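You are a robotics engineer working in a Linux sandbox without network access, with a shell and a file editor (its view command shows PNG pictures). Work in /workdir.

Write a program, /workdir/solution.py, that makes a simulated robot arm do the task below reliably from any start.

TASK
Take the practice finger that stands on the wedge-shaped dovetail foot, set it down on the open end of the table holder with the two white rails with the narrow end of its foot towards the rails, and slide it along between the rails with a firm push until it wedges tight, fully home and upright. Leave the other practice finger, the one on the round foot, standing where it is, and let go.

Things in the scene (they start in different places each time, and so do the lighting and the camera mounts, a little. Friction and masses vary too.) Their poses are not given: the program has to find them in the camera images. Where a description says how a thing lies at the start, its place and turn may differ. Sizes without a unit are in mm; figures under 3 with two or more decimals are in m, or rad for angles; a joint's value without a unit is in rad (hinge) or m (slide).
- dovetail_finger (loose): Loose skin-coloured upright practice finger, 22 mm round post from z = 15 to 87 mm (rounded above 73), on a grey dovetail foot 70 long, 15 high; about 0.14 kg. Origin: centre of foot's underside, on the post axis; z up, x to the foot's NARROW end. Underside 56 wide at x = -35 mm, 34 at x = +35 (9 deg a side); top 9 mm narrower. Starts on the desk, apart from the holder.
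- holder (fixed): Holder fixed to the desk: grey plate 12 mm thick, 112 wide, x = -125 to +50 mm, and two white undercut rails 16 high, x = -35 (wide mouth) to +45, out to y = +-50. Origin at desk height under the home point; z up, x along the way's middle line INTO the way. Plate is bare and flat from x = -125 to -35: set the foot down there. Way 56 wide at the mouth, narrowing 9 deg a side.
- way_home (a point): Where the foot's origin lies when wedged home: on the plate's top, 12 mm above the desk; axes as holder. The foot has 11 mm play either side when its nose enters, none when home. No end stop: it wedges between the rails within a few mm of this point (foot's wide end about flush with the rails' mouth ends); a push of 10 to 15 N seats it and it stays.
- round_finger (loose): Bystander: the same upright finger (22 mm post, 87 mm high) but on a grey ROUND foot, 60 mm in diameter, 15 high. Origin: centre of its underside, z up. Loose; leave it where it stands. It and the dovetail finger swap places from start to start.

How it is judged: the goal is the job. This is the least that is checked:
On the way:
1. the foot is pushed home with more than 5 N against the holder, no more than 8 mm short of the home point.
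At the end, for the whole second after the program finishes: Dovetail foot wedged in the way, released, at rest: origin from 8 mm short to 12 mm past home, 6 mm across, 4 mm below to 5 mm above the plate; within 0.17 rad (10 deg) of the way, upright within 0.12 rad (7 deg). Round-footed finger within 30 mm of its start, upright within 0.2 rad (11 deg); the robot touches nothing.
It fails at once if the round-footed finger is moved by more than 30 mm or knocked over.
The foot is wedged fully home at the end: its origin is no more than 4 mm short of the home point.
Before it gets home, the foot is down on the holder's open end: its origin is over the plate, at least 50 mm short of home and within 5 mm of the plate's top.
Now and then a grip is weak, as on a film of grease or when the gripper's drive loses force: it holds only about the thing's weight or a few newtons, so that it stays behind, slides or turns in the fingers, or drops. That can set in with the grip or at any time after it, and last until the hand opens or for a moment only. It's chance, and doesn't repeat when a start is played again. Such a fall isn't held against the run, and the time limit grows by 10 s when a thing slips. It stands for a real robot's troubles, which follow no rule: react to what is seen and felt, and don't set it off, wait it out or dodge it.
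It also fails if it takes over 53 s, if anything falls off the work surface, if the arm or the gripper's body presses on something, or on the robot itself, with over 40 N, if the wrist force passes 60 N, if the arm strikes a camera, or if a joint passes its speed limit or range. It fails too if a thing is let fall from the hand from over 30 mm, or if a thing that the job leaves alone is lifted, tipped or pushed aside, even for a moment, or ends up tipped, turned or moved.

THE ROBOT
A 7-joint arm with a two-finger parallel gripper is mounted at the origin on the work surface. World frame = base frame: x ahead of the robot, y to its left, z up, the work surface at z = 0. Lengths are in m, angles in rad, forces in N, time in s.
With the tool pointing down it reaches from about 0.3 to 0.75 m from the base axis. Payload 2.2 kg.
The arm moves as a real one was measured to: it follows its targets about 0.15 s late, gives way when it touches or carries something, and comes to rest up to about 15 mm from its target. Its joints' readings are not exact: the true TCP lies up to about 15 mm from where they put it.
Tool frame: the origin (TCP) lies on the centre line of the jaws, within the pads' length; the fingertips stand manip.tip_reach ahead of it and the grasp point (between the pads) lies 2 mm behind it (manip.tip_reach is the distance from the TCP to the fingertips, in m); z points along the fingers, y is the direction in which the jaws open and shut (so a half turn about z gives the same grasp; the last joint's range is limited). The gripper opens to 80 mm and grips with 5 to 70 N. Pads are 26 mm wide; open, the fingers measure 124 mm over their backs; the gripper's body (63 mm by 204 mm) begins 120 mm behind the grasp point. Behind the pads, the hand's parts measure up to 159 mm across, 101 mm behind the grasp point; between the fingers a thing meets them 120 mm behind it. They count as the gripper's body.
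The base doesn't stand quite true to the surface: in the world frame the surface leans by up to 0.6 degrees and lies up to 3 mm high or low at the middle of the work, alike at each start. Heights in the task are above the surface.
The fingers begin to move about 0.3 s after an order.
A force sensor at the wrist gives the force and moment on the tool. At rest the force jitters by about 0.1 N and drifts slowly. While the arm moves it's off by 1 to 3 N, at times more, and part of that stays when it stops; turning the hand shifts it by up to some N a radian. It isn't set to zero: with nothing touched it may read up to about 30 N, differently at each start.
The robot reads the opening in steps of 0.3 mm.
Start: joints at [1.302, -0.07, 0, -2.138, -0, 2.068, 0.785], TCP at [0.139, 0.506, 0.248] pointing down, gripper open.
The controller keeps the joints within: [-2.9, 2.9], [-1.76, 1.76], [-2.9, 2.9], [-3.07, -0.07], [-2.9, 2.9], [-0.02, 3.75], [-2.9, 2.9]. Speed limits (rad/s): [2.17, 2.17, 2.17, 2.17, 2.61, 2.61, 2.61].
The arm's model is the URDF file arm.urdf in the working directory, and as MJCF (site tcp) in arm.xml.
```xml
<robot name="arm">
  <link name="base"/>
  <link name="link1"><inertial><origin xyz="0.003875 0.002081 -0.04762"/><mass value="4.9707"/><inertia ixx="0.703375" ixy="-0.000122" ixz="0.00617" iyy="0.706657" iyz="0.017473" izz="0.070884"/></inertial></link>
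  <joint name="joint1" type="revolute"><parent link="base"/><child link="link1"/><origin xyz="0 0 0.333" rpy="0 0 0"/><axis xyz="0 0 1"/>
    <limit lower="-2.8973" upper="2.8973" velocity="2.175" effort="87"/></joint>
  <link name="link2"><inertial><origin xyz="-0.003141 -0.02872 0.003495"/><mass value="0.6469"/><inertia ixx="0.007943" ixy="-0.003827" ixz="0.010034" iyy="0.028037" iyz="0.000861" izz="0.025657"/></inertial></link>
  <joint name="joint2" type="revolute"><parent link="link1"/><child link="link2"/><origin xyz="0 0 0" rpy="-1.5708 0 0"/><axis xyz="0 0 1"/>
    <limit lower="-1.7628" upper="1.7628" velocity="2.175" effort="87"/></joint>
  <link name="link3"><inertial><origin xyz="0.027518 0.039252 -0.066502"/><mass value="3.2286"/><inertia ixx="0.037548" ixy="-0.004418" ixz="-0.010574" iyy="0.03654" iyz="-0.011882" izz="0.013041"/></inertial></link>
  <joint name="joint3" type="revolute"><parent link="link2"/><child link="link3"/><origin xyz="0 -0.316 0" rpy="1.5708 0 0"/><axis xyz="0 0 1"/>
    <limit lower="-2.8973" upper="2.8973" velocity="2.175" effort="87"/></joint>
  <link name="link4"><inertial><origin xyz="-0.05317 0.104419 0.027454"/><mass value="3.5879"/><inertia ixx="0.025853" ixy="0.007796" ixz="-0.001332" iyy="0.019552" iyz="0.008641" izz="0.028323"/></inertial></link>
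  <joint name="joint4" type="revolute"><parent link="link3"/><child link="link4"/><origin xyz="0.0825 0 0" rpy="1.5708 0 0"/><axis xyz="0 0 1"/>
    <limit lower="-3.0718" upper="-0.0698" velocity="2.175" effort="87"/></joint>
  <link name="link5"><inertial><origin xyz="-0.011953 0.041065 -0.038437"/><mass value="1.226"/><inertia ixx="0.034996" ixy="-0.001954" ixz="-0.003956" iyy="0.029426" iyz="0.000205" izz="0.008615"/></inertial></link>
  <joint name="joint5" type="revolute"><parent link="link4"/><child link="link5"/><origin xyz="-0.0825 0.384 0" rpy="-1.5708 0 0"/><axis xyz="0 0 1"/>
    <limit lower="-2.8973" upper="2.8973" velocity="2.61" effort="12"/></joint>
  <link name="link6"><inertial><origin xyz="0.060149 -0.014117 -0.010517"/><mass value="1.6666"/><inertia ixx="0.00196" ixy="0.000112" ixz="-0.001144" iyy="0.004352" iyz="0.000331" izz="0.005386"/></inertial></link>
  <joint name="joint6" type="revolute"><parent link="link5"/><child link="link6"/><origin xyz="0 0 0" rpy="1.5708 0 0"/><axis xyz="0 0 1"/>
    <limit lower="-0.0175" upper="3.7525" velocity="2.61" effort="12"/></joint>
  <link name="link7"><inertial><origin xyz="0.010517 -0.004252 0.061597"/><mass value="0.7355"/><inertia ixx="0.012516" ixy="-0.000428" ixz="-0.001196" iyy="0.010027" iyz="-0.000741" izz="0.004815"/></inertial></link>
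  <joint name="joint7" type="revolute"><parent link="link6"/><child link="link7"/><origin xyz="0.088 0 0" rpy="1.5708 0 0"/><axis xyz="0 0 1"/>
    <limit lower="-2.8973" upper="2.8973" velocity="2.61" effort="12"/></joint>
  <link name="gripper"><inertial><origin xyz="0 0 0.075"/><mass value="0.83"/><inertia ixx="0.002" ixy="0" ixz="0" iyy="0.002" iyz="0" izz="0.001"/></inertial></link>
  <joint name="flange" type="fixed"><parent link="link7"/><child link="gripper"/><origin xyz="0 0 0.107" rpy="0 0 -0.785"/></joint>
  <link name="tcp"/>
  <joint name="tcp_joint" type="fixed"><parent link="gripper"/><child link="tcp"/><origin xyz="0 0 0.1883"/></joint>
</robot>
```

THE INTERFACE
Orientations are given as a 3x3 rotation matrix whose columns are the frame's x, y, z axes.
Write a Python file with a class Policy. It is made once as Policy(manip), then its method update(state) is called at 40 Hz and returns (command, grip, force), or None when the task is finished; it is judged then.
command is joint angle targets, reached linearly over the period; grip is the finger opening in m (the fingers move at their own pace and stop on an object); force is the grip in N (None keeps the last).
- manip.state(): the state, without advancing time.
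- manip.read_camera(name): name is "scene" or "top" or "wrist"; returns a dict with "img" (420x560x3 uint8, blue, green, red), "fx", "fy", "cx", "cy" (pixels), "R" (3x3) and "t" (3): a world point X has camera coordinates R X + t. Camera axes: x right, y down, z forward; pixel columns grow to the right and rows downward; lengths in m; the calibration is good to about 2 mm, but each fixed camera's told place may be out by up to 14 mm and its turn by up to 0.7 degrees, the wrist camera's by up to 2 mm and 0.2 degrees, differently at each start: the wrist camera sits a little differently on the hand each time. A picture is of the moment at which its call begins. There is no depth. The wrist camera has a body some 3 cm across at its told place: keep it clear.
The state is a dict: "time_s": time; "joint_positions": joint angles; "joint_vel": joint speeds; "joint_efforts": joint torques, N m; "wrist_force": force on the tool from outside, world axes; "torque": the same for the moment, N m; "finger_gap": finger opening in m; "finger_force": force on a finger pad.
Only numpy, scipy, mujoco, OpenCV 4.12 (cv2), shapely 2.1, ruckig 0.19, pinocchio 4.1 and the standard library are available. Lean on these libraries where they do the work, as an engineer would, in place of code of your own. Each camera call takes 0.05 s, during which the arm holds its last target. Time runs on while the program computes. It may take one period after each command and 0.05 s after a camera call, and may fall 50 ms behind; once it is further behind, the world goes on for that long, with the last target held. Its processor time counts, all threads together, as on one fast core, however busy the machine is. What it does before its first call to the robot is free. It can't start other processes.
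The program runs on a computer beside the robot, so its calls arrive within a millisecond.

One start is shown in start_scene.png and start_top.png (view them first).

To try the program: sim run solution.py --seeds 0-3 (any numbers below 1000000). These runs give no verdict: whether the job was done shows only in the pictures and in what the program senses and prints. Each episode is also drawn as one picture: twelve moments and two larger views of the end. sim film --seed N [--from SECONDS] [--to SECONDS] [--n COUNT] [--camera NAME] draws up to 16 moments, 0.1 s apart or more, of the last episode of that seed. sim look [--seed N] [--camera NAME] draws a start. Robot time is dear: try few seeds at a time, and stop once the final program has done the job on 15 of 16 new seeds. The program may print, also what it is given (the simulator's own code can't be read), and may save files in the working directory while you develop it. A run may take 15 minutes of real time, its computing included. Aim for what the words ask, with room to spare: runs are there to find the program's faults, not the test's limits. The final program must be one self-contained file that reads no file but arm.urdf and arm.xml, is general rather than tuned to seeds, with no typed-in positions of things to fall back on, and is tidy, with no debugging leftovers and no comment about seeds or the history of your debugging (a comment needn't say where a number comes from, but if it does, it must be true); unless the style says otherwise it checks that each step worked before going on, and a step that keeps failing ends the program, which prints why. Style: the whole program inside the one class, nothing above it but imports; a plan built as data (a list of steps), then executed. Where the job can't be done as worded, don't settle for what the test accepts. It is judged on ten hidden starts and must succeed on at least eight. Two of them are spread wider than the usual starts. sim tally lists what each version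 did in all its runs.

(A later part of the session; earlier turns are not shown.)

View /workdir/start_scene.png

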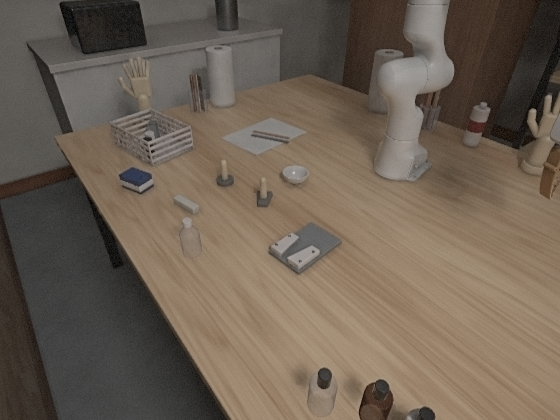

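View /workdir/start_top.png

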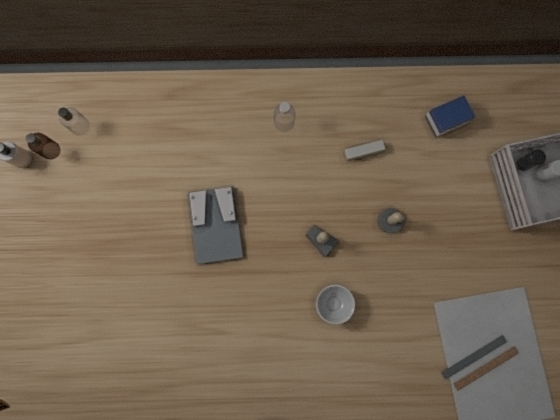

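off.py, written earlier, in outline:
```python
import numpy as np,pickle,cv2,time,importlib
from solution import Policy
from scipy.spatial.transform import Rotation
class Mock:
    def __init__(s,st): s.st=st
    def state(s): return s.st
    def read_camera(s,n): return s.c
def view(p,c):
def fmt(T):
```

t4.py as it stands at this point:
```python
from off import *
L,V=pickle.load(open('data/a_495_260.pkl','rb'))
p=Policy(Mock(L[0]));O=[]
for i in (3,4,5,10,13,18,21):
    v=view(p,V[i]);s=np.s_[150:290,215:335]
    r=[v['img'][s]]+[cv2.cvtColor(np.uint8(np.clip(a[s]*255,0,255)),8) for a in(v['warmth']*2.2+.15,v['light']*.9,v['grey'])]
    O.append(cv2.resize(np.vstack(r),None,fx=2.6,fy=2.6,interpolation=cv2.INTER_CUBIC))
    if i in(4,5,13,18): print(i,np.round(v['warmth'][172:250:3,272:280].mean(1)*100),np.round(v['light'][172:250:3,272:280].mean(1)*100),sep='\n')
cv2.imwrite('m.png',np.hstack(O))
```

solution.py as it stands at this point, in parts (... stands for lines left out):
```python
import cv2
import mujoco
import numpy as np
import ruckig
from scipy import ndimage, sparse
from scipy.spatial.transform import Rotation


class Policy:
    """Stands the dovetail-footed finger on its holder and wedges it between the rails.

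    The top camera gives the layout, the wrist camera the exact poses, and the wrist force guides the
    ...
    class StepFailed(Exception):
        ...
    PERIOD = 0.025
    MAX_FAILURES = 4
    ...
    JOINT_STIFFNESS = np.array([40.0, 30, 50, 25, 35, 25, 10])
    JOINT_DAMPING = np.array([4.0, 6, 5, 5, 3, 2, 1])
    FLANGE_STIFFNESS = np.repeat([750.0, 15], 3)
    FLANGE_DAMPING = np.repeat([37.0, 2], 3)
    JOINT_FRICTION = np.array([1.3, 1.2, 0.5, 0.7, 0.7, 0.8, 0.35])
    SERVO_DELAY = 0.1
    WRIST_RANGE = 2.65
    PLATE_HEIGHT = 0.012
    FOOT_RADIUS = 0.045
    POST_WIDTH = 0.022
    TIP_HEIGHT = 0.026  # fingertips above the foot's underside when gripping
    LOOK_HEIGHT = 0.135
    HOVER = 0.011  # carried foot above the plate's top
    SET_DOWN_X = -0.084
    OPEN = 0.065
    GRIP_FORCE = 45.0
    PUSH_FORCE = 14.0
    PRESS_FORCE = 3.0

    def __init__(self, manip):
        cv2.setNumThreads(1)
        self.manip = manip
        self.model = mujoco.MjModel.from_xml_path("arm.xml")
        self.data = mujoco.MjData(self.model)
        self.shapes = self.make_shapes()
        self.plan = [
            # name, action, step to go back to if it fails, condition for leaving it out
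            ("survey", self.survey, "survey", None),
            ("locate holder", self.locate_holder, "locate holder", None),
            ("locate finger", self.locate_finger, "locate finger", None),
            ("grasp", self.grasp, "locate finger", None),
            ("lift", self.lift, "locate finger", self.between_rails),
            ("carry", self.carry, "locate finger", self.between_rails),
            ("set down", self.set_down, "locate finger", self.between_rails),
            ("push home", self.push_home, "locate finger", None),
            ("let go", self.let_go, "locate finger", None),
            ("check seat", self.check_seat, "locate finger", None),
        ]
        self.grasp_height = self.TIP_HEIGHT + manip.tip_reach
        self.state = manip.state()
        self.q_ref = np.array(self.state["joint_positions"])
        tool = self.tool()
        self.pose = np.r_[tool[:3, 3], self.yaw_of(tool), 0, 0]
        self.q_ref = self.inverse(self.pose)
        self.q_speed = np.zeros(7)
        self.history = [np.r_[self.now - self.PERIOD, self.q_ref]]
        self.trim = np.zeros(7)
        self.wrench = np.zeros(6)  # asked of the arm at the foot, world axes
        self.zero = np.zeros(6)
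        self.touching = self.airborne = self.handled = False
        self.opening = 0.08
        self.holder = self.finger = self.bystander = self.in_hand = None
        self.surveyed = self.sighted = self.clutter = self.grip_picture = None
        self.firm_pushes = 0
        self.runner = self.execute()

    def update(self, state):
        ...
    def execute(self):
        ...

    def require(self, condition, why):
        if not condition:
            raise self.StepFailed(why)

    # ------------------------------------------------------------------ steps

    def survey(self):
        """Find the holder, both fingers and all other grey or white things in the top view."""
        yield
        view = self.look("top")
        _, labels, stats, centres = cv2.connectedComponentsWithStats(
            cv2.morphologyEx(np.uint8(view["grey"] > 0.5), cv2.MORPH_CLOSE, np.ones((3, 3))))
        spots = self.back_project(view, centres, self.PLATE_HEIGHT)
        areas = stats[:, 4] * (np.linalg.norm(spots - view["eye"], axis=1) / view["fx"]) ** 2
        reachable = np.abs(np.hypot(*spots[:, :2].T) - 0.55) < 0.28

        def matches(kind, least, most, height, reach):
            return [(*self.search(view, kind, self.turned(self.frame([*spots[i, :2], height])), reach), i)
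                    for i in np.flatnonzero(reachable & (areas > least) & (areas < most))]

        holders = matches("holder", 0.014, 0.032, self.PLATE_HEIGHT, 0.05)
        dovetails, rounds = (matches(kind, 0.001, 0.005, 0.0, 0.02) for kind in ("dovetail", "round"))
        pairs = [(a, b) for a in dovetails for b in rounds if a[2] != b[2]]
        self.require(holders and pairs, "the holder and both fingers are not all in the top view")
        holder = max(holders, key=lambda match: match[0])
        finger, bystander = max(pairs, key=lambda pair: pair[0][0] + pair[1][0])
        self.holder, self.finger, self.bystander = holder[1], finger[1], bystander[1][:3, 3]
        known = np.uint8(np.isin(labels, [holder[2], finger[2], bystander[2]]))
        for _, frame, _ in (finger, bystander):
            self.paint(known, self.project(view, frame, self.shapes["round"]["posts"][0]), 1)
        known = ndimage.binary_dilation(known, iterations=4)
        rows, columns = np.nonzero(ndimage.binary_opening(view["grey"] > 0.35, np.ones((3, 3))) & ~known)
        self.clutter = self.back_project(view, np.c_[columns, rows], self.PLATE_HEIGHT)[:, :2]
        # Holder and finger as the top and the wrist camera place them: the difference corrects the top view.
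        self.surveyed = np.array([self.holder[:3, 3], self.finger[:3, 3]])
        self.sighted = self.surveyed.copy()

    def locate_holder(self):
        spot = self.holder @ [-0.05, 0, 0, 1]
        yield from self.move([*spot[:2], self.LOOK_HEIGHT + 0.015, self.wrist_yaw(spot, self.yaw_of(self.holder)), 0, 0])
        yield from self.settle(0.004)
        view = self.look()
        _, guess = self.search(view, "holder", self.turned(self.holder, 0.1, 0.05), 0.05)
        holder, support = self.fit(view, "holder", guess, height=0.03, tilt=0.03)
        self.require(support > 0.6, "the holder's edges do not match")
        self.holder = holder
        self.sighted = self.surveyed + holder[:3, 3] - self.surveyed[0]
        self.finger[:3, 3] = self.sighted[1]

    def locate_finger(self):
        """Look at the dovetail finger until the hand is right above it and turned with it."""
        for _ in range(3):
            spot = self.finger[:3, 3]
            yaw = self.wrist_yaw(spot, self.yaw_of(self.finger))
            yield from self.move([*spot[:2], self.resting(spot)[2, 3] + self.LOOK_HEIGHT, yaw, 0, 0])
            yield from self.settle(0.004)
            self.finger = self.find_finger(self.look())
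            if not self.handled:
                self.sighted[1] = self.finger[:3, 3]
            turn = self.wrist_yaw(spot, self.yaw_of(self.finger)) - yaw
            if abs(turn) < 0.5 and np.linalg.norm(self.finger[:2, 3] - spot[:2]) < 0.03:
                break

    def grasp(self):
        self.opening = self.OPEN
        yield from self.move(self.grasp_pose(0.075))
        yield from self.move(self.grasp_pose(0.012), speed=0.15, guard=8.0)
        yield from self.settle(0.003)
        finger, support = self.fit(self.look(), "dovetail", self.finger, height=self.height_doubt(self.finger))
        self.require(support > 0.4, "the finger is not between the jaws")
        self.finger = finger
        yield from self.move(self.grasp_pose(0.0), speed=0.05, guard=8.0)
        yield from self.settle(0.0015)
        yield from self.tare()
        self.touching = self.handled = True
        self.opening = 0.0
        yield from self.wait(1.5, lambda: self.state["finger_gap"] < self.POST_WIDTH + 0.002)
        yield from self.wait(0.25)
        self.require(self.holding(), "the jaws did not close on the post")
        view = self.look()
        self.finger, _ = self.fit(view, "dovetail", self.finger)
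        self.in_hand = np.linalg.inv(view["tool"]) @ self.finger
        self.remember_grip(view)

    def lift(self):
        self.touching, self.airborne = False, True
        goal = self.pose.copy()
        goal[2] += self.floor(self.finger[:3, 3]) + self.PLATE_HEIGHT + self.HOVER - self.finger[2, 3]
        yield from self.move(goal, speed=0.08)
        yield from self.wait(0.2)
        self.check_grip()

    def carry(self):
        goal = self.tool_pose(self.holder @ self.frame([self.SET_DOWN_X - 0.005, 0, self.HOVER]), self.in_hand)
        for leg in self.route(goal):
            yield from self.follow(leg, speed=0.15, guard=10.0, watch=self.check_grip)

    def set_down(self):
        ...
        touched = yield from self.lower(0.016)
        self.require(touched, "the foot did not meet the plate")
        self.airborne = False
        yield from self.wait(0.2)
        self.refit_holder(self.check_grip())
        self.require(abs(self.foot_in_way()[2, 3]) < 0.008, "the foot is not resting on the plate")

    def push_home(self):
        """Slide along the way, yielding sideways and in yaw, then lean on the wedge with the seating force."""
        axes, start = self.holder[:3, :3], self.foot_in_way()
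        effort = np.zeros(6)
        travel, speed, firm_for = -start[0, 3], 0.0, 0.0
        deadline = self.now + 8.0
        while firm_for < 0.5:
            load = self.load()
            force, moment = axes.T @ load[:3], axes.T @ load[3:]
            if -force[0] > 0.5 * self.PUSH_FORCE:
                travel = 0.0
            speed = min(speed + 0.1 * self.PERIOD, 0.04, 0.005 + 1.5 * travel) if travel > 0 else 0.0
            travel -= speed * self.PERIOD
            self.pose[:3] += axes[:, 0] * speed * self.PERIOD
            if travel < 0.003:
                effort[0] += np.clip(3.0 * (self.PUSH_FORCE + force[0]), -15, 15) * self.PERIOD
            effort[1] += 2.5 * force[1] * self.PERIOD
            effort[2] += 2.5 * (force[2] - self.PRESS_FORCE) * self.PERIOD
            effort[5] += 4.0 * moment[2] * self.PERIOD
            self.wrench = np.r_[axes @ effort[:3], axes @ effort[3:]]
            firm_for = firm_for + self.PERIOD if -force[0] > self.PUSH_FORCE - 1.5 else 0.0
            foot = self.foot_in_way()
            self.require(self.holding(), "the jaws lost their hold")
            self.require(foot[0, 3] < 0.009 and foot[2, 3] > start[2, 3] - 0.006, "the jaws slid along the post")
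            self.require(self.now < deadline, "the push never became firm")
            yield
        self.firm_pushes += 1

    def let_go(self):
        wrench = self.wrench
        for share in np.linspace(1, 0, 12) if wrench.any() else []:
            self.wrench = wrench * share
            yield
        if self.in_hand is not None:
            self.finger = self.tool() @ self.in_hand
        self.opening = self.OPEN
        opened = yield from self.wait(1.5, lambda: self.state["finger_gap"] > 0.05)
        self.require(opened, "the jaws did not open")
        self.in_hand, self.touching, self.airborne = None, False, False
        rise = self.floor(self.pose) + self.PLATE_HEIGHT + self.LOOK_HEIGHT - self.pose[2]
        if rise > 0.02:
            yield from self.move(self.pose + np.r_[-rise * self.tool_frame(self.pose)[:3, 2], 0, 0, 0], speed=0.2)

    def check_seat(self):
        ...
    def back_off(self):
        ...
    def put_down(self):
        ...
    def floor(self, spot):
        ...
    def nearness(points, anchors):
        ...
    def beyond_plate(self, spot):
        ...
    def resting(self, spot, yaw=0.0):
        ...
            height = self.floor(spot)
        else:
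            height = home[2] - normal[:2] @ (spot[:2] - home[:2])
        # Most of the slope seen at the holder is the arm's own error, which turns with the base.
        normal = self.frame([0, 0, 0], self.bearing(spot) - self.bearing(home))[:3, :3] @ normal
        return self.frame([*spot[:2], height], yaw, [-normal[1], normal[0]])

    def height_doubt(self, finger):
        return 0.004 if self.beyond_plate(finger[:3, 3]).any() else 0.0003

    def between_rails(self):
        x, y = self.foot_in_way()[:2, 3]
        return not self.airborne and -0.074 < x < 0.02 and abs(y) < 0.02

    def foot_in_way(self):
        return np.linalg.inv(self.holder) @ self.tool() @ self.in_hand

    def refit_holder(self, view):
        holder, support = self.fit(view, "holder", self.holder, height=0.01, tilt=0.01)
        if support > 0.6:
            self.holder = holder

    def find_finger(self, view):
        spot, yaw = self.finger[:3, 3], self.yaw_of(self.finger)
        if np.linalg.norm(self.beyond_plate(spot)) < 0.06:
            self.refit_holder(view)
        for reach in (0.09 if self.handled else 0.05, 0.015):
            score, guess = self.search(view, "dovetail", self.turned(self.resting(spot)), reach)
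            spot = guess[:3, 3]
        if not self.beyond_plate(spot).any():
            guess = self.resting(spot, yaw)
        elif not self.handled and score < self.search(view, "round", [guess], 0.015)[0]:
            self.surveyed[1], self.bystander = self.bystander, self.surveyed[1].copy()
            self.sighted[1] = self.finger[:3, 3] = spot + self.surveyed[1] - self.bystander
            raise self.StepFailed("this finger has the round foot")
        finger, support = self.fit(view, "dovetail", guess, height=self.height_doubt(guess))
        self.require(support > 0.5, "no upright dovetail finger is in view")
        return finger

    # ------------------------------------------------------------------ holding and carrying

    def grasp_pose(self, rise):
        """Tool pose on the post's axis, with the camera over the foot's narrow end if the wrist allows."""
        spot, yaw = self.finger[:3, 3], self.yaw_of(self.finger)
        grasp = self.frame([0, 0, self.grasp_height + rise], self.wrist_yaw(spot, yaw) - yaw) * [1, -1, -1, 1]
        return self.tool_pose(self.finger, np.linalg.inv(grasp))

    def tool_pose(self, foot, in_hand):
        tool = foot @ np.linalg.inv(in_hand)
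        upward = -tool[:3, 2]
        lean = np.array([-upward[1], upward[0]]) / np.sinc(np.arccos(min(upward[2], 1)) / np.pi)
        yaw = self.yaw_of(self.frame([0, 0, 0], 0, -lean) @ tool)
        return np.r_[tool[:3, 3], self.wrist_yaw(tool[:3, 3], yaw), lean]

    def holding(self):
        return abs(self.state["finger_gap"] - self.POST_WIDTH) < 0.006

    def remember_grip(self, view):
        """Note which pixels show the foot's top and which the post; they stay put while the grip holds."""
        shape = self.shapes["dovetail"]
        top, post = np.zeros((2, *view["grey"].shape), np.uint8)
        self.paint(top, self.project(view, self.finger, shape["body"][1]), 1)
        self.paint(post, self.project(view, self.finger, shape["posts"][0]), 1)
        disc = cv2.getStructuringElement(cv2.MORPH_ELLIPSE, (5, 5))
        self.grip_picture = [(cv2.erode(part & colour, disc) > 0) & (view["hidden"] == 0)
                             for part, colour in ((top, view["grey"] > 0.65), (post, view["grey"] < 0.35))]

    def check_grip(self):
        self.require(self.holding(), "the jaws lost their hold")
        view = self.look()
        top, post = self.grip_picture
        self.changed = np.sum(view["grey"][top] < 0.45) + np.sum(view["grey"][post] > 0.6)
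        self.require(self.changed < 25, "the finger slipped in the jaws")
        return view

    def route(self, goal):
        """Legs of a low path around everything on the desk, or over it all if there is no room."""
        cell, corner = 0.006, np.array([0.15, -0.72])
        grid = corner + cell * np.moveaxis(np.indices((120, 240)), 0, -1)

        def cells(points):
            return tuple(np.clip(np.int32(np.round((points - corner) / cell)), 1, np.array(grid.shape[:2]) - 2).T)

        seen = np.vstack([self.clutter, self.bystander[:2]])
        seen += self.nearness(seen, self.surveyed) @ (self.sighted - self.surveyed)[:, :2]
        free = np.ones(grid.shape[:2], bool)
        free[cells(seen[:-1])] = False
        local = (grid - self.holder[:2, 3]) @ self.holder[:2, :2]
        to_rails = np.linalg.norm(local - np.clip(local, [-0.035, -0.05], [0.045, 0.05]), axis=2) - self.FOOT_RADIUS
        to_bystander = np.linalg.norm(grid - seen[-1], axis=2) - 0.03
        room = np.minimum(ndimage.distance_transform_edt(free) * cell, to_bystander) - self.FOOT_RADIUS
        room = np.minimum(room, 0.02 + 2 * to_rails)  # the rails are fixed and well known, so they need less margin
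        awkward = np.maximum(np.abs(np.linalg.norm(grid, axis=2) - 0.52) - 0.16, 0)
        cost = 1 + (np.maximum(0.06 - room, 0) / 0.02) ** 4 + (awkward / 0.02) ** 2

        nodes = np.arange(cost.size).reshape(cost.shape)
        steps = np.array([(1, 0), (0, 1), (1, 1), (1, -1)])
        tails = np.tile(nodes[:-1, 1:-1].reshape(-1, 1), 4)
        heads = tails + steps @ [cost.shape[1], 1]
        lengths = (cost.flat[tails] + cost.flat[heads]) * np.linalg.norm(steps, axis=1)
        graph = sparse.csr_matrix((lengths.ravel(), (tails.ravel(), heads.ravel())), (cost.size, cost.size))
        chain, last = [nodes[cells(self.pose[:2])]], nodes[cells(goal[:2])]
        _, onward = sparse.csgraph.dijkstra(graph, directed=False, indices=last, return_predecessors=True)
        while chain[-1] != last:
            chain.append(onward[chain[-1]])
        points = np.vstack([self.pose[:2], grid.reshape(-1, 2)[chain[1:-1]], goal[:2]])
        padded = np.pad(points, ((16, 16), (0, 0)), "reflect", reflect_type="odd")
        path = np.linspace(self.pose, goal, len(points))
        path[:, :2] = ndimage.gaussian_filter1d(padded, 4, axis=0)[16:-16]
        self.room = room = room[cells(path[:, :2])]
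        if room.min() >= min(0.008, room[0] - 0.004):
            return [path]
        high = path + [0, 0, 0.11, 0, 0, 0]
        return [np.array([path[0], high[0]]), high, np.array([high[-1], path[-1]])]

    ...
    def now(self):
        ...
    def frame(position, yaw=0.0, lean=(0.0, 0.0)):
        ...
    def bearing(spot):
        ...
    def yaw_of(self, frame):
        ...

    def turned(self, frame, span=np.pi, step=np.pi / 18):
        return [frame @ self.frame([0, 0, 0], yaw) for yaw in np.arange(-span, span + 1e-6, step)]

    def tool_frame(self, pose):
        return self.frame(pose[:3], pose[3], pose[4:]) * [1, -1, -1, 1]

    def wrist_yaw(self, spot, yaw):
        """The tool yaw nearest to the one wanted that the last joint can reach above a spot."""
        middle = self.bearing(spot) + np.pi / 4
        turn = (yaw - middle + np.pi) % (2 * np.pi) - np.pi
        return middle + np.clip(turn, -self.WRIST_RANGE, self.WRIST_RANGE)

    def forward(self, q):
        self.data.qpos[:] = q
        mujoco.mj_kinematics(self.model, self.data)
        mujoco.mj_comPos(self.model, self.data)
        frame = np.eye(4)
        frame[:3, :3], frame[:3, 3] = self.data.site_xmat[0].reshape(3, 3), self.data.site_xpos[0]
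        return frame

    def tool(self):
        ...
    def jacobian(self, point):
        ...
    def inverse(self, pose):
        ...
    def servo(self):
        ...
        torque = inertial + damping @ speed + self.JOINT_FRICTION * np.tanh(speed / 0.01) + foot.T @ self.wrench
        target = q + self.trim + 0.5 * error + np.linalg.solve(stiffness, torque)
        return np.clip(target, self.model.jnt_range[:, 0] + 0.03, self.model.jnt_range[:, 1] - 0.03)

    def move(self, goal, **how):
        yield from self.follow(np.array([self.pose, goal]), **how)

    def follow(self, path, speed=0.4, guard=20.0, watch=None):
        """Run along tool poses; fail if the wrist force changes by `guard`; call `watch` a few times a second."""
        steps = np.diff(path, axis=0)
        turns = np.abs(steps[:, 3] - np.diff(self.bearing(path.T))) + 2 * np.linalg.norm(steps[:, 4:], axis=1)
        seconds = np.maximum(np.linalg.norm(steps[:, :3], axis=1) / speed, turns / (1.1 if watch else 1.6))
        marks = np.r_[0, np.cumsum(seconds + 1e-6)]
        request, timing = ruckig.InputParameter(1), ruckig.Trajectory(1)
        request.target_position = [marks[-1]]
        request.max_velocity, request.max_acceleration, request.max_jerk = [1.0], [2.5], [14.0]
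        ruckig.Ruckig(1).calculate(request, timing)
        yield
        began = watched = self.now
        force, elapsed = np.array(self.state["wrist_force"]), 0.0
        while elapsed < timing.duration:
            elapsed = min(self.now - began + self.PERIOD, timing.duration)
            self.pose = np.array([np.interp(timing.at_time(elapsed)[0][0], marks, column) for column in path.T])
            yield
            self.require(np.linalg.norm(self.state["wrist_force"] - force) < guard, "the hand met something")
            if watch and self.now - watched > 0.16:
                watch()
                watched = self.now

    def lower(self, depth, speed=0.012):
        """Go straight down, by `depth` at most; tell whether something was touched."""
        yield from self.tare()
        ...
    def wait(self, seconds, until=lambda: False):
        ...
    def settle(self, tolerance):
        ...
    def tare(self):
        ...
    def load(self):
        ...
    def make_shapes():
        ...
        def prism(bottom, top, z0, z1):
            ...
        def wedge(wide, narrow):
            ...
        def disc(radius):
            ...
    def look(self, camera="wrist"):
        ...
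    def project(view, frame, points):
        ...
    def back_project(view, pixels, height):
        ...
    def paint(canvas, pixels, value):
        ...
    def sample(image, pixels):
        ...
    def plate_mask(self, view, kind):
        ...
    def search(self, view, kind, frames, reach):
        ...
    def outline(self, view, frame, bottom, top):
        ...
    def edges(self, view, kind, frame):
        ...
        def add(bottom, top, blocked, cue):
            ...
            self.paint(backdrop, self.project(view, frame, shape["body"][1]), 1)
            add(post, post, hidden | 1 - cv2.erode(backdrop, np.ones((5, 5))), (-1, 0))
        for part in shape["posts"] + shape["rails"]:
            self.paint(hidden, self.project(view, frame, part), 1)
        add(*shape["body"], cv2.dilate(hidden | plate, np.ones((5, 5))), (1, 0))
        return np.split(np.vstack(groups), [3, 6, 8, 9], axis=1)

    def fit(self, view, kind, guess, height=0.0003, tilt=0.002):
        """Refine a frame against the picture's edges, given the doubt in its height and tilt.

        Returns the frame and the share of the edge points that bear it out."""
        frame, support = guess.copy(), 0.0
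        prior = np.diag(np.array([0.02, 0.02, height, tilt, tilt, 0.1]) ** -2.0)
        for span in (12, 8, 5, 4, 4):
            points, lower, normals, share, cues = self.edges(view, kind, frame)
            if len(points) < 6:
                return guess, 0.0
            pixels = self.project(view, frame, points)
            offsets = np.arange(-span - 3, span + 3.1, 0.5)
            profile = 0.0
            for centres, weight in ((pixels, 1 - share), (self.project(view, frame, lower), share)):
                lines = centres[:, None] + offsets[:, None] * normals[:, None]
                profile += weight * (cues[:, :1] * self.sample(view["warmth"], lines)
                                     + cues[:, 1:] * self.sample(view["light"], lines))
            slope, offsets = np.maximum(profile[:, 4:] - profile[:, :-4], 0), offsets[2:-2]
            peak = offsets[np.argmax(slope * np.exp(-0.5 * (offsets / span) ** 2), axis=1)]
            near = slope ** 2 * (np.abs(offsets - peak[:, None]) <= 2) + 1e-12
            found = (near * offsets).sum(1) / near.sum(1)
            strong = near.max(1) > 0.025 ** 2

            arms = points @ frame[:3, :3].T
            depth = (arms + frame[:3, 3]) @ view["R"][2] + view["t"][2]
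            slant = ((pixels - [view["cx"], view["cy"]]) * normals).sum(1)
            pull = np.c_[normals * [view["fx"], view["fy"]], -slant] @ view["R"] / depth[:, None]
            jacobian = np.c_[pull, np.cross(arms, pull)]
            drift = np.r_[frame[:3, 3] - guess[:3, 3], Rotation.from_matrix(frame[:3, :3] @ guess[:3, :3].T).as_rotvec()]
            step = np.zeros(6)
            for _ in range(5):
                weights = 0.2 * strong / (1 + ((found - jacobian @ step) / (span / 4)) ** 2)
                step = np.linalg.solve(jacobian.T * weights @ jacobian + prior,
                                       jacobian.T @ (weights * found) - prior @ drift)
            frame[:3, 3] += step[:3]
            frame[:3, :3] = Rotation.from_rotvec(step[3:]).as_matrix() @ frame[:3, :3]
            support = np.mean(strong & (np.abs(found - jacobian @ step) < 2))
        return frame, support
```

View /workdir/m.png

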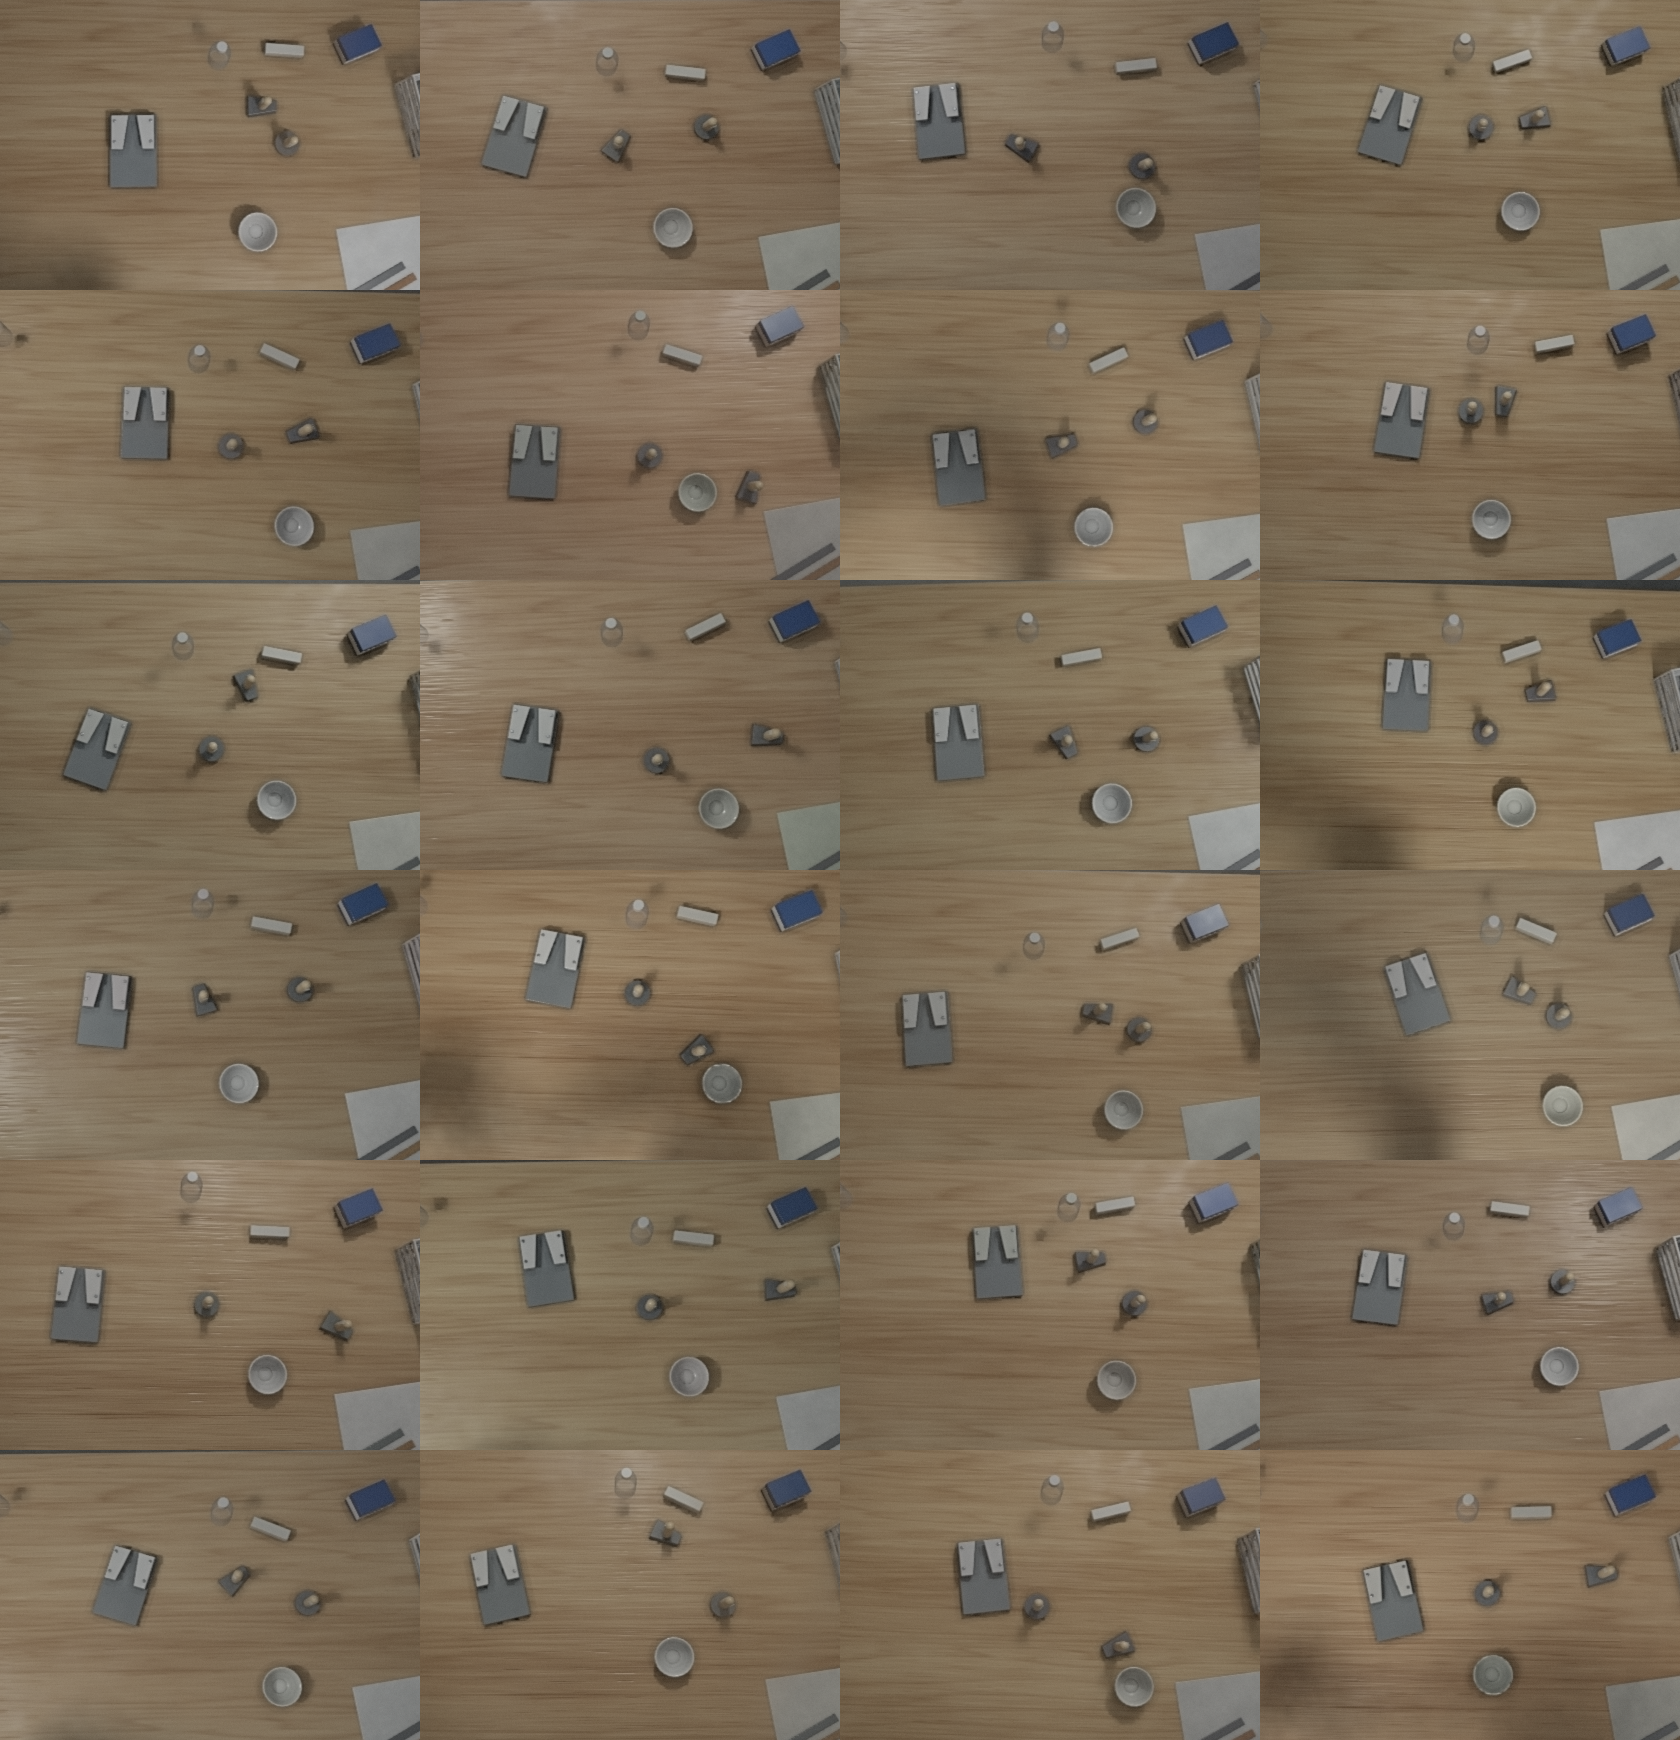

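```bash
cd /workdir; python - <<'E'
s=open('solution.py').read()
def rep(a,b,n=1):
    global s
    assert s.count(a)>=1,a
    s=s.replace(a,b)
def block(a,b,new):
    global s
    i=s.index(a);j=s.index(b,i);s=s[:i]+new+s[j:]
rep("from scipy import ndimage, sparse\n","from scipy import ndimage, sparse, spatial\n")
rep("OPEN = 0.065","OPEN = 0.046")
rep('''            ("push home",''','''            ("line up", self.line_up, "locate finger", self.lined_up),
            ("push home",''')
rep("self.firm_pushes = 0\n","self.twist = 0.0  # tool yaw less the foot's yaw\n        self.firm_pushes = 0\n")
block("    def survey(self):","    def locate_holder",'''    def survey(self):
        """Find the holder, both fingers and the other things on the desk in the top view."""
        yield
        view = self.look("top")
        dark_grey = view["grey"] * np.clip(1.5 - view["light"], 0, 1)
        scale = view["fx"] / view["eye"][2]

        def matches(kind, size, height, count):
            """Try a thing's silhouette on the most marked dark grey blobs of about its size within reach."""
            blobs = ndimage.gaussian_filter(dark_grey, size * scale) - ndimage.gaussian_filter(dark_grey, 2 * size * scale)
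            rows, columns = np.nonzero(blobs == ndimage.maximum_filter(blobs, int(3 * size * scale)))
            spots = self.back_project(view, np.c_[columns, rows][np.argsort(-blobs[rows, columns])], height)
            spots = spots[np.abs(np.hypot(*spots[:, :2].T) - 0.55) < 0.25][:count]
            found = [self.search(view, kind, [self.frame(spot)] if kind == "round" else self.turned(self.frame(spot)),
                                 0.015 + size) for spot in spots]
            return [match for match in found if match[0] > 0]

        holders = matches("holder", 0.045, self.PLATE_HEIGHT, 2)
        dovetails, rounds = (matches(kind, 0.018, 0.0, 8) for kind in ("dovetail", "round"))
        pairs = [(a, b) for a in dovetails for b in rounds if np.linalg.norm((a[1] - b[1])[:2, 3]) > 0.045]
        self.require(holders and pairs, "the holder and both fingers are not all in the top view")
        _, self.holder = max(holders, key=lambda match: match[0])
        (_, self.finger), (_, bystander) = max(pairs, key=lambda pair: pair[0][0] + pair[1][0])
        self.bystander = bystander[:3, 3]

        known = np.zeros_like(view["hidden"])
        for kind, frame in (("holder", self.holder), ("dovetail", self.finger), ("round", bystander)):
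            shape = self.shapes[kind]
            self.paint(known, self.project(view, frame, np.vstack([*shape["body"], *shape["posts"]])), 1)
        glare = np.minimum(cv2.medianBlur(np.uint8(255 * view["grey"]), 101) / 255, 0.4)
        things = (view["grey"] - glare > 0.22) & ~ndimage.binary_dilation(known, iterations=4)
        pixels = np.argwhere(ndimage.binary_opening(things, np.ones((4, 4))))[:, ::-1]
        # Their heights are unknown, so each pixel is marked both low and high.
        self.clutter = np.vstack([self.back_project(view, pixels, height)[:, :2] for height in (0.01, 0.045)])
        # Holder and finger as the top and the wrist camera place them: the difference corrects the top view.
        self.surveyed = np.array([self.holder[:3, 3], self.finger[:3, 3]])
        self.sighted = self.surveyed.copy()

''')
block("    def locate_finger(self):","    def grasp(self)",'''    def locate_finger(self):
        """Look at the dovetail finger until the hand is right above it and turned for the grasp."""
        for _ in range(3):
            self.choose_twist()
            spot = self.finger[:3, 3]
            yaw = self.wrist_yaw(spot, self.yaw_of(self.finger) + self.twist)
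            yield from self.move([*spot[:2], self.resting(spot)[2, 3] + self.LOOK_HEIGHT, yaw, 0, 0])
            yield from self.settle(0.004)
            self.finger = self.find_finger(self.look())
            if not self.handled:
                self.sighted[1] = self.finger[:3, 3]
            self.choose_twist()
            offset = self.grasp_pose(0.0) - self.pose
            if abs(offset[3]) < 0.5 and np.linalg.norm(offset[:2]) < 0.03:
                break

''')
rep('''        yield from self.move(self.grasp_pose(0.075))
''','''        yield from self.move(self.grasp_pose(0.078))
        yield from self.settle(0.003)
''')
rep('height=self.height_doubt(self.finger))','height=0.004)')
rep('height=self.height_doubt(guess))','height=0.004)')
block("    def height_doubt","    def between_rails","")
rep('''        self.require(self.holding(), "the jaws did not close on the post")
''','''        self.check_jaws()
''')
rep('''        yield from self.move(goal, speed=0.08)
        yield from self.wait(0.2)
''','''        yield from self.move(goal, speed=0.08, guard=10.0)
        yield from self.wait(0.2)
''')
rep('''    def push_home(self):''','''    def line_up(self):
        """Drag a foot that is off the way's middle line a little back and onto it."""
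        x, _, z = self.foot_in_way()[:3, 3]
        goal = self.holder @ self.frame([x - 0.005, 0, z])
        yield from self.move(self.tool_pose(goal, self.in_hand), speed=0.03, guard=15.0)
        yield from self.wait(0.2)
        self.check_grip()

    def push_home(self):''')
rep('''        while firm_for < 0.5:
            load = self.load()
            force, moment = axes.T @ load[:3], axes.T @ load[3:]
''','''        post_axis, moment = -self.tool()[:3, 2], 0.0
        while firm_for < (0.5 if abs(moment) < 0.05 else 1.5):
            load = self.load()
            force, moment = axes.T @ load[:3], post_axis @ load[3:]
''')
rep("4.0 * moment[2]","7.0 * moment")
rep('''            self.require(self.holding(), "the jaws lost their hold")
            self.require(foot''','''            self.check_jaws()
            self.require(foot''')
rep('self.state["finger_gap"] > 0.05)','self.state["finger_gap"] > self.OPEN - 0.008)')
rep('''        return (self.nearness(spot[None, :2], self.sighted) @ self.sighted[:, 2])[0] \\
            - self.PLATE_HEIGHT * self.nearness(spot[None, :2], self.sighted)[0, 0]
''','''        return self.nearness(spot[None, :2], self.sighted)[0] @ (self.sighted[:, 2] - [self.PLATE_HEIGHT, 0])
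''')
rep('''    def foot_in_way(self):''','''    def lined_up(self):
        foot = self.foot_in_way()
        return foot[0, 3] > -0.03 or (abs(foot[1, 3]) < 0.005 and abs(self.yaw_of(foot)) < 0.05)

    def obstacles(self):
        """Points on the things to keep clear of, corrected by what the wrist camera saw."""
        points = np.vstack([self.clutter, self.bystander[:2] + self.shapes["round"]["body"][0, :, :2]])
        return points + self.nearness(points, self.surveyed) @ (self.sighted - self.surveyed)[:, :2]

    def foot_in_way(self):''')
rep("height=0.01, tilt=0.01)","height=0.01, tilt=0.003)")
block("        if not self.beyond_plate(spot).any():\n            guess","        finger, support = self.fit(view, \"dovetail\", guess",'''        if not self.beyond_plate(spot).any():
            guess, _ = self.fit(view, "dovetail", self.resting(spot, yaw))
            guess = max(self.turned(guess, 0.6, 0.015), key=lambda frame: self.shading_match(view, frame))
        elif score < self.search(view, "round", [guess], 0.015)[0]:
            if not self.handled:
                self.surveyed[1], self.bystander = self.bystander, self.surveyed[1].copy()
                self.sighted[1] = self.finger[:3, 3] = spot + self.surveyed[1] - self.bystander
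            raise self.StepFailed("the finger in view has no dovetail foot")
''')
block("    def grasp_pose(self, rise):","    def tool_pose(",'''    def choose_twist(self):
        """Put the camera over the foot's narrow end, as nearly as the wrist's range and the neighbours allow."""
        spot, yaw = self.finger[:3, 3], self.yaw_of(self.finger)
        obstacles = spatial.KDTree(self.obstacles())
        jaws = np.array([(x, y) for x in (-0.013, 0.013) for y in (-0.045, -0.03, 0.03, 0.045)])

        def cost(twist):
            strain = max(abs(self.wrist_turn(frame[:3, 3], self.yaw_of(frame) + twist)) for frame in (self.finger, self.holder))
            room = obstacles.query(spot[:2] + jaws @ self.frame(spot, yaw + twist)[:2, :2].T)[0].min()
            return abs(twist) + 100 * max(strain - self.WRIST_RANGE, 0) + 300 * max(0.008 - room, 0)

        self.twist = min(np.linspace(-1.2, 1.2, 49), key=cost)

    def grasp_pose(self, rise):
        grasp = self.frame([0, 0, self.grasp_height + rise], self.twist) * [1, -1, -1, 1]
        return self.tool_pose(self.finger, np.linalg.inv(grasp))

''')
block("    def holding(self):","    def remember_grip",'''    def holding(self):
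        return abs(self.state["finger_gap"] - self.POST_WIDTH) < 0.008

    def check_jaws(self):
        self.require(self.holding(), "the post is not between the jaws")
        self.require(self.state["finger_force"] > 0.4 * self.GRIP_FORCE, "the grip is weak")

''')
block("    def check_grip(self):","    def route(",'''    def check_grip(self):
        self.check_jaws()
        view = self.look()
        top, post = (view["grey"][part] for part in self.grip_picture)
        self.changed = np.sum(top < 0.45) + 1000 * np.sum(post > 0.6)
        self.require(np.sum(top < 0.45) < 20 and np.sum(post > 0.6) < 120, "the finger slipped in the jaws")
        return view

''')
block("        seen = np.vstack([self.clutter","        awkward =",'''        free = np.ones(grid.shape[:2], bool)
        free[cells(self.obstacles())] = False
        local = (grid - self.holder[:2, 3]) @ self.holder[:2, :2]
        to_rails = np.linalg.norm(local - np.clip(local, [-0.035, -0.05], [0.045, 0.05]), axis=2) - self.FOOT_RADIUS
        # The rails are fixed and well known, so they need less margin than the loose things.
        room = np.minimum(ndimage.distance_transform_edt(free) * cell - self.FOOT_RADIUS, 0.02 + 2 * to_rails)
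''')
block("        path = np.linspace(self.pose, goal, len(points))","        high = path",'''        points = ndimage.gaussian_filter1d(padded, 4, axis=0)[16:-16]
        self.room = room = room[cells(points)]

        # Turn where there is room for it, and be done before the plate's edge.
        off_plate = [np.linalg.norm(self.beyond_plate(np.r_[point, 0])) > self.FOOT_RADIUS for point in points]
        pace = ndimage.gaussian_filter1d(np.clip(room / 0.02 - 0.5, 0, 1) * off_plate + 0.02, 2)
        path = np.linspace(self.pose, goal, len(points))
        path[:, :2] = points
        path[1:, 3] = self.pose[3] + (goal[3] - self.pose[3]) * np.cumsum(pace[1:]) / pace[1:].sum()
        if np.all(room >= np.minimum(0.012, np.maximum.accumulate(room) - 0.003)):
            return [path]
''')
block("    def wrist_yaw(","    def forward(",'''    def wrist_turn(self, spot, yaw):
        """How far the last joint is from the middle of its range when the tool has this yaw above a spot."""
        return (yaw - self.bearing(spot) - np.pi / 4 + np.pi) % (2 * np.pi) - np.pi

    def wrist_yaw(self, spot, yaw):
        """The yaw, give or take whole turns, that the last joint can reach above a spot."""
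        return self.bearing(spot) + np.pi / 4 + np.clip(self.wrist_turn(spot, yaw), -2.8, 2.8)

''')
rep('''            self.require(np.linalg.norm(self.state["wrist_force"] - force) < guard, "the hand met something")
            if watch and self.now - watched > 0.16:
                watch()
                watched = self.now
''','''            self.require(np.linalg.norm(self.state["wrist_force"] - force) < guard, "the hand met something")
            force += 0.03 * (self.state["wrist_force"] - force)
            if watch:
                self.check_jaws()
                if self.now - watched > 0.16:
                    self.check_grip()
                    watched = self.now
''')
rep("watch=self.check_grip","watch=True");rep("watch=None","watch=False")
rep("fail if the wrist force changes by `guard`; call `watch` a few times a second.","fail if the wrist force jumps by `guard` or, with `watch`, if the grip gives.")
rep('''        frame, support = guess.copy(), 0.0
        prior = np.diag(np.array([0.02, 0.02, height, tilt, tilt, 0.1]) ** -2.0)
''','''        frame, support, turn = guess.copy(), 0.0, 0.1
        if kind == "dovetail" and not self.beyond_plate(guess[:3, 3]).any():
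            height, turn = 0.0003, 0.002  # on the grey plate only the post stands out
        prior = np.diag(np.array([0.02, 0.02, height, tilt, tilt, turn]) ** -2.0)
''')
rep('''    def fit(self, view''','''    def shading_match(self, view, frame):
        """How well the foot's top and bottom edges lie on steps in brightness."""
        rows = self.outline(view, frame, *self.shapes["dovetail"]["body"])
        pixels = np.array([self.project(view, frame, rows[:, :3]), self.project(view, frame, rows[:, 3:6])])
        steps = self.sample(view["light"], pixels + rows[:, 6:8]) - self.sample(view["light"], pixels - rows[:, 6:8])
        return np.minimum(np.abs(steps), 0.08).mean()

    def fit(self, view''')
open('solution.py','w').write(s)
E
cat > t7.py <<'E'
from off import *
L,V=pickle.load(open('data/a_495_260.pkl','rb'))
F=[l.split()[-1] for l in open('looks.txt')];O=[]
for k,f in enumerate(F):
    c=dict(V[0],img=cv2.imread(f));p=Policy(Mock(L[0]));p.manip.c=c;t=time.time();list(p.survey());t=time.time()-t;v=view(p,c)
    p.choose_twist();p.pose=p.grasp_pose(.023);p.in_hand=np.linalg.inv(p.tool_frame(p.grasp_pose(0)))@p.finger
    t1=time.time();legs=p.route(p.tool_pose(p.holder@p.frame([-.089,0,.011]),p.in_hand));t1=time.time()-t1
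    print(k+20,round(t,2),round(t1,2),'twist',round(p.twist,2),'legs',len(legs),'room',p.room[0]*1e3//1,p.room.min()*1e3//1,p.room[8:].min()*1e3//1,np.round([p.search(v,kk,[T],.005)[0]*1e6 for T in(p.finger,p.frame(p.bystander)) for kk in('dovetail','round')]))
    im=v['img'].copy();u=np.int32(np.round(p.project(v,np.eye(4),np.c_[p.clutter,np.full(len(p.clutter),.012)])));u=np.clip(u,0,[559,419]);im[u[:,1],u[:,0],2]=255
    P=legs[len(legs)//2]
    for w in P[::6]: cv2.polylines(im,[np.int32(np.round(p.project(v,p.frame([*w[:2],.012],w[3]-p.twist),p.shapes['dovetail']['body'][0])))],True,(0,255,0) if len(legs)==1 else (0,255,255))
    for r in p.shapes['holder']['rails']: cv2.polylines(im,[np.int32(p.project(v,p.holder,r))],True,(255,0,0))
    cv2.polylines(im,[np.int32(p.project(v,p.frame(p.bystander),p.shapes['round']['body'][1]))],True,(255,0,0))
    O.append(im[70:360,90:510])
cv2.imwrite('m.png',np.vstack([np.hstack(O[i:i+4]) for i in range(0,24,4)]))
for f,I in(('data/c_578_234.pkl',(34,37)),('data/c_549_88.pkl',(38,46)),('data/a_495_260.pkl',(21,))):
    L,V=pickle.load(open(f,'rb'));p=Policy(Mock(L[0]));p.manip.c=V[0];list(p.survey());p.handled=True
    for i in I:
      for dy in(-.4,.25):
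        v=view(p,V[i]);p.holder=V[i]['holder'];p.finger=p.frame(v['tool'][:3,3],p.yaw_of(p.holder)+dy);t=time.time();T=p.find_finger(v);print(i,fmt(np.linalg.inv(p.holder)@T),round(time.time()-t,2))
E
python t7.py
```

View /workdir/m.png

```text
20 1.03 0.08 twist 0.0 legs 3 room 33.0 -45.0 -45.0 [ 314. -161. -151.  107.]
Traceback (most recent call last):
  File "/workdir/t7.py", line 8, in <module>
    print(k+20,round(t,2),round(t1,2),'twist',round(p.twist,2),'legs',len(legs),'room',p.room[0]*1e3//1,p.room.min()*1e3//1,p.room[8:].min()*1e3//1,np.round([p.search(v,kk,[T],.005)[0]*1e6 for T in(p.finger,p.frame(p.bystander)) for kk in('dovetail','round')]))
                                                                                                                            ~~~~~~~~~~~~~~^^
ValueError: zero-size array to reduction operation minimum which has no identity
```

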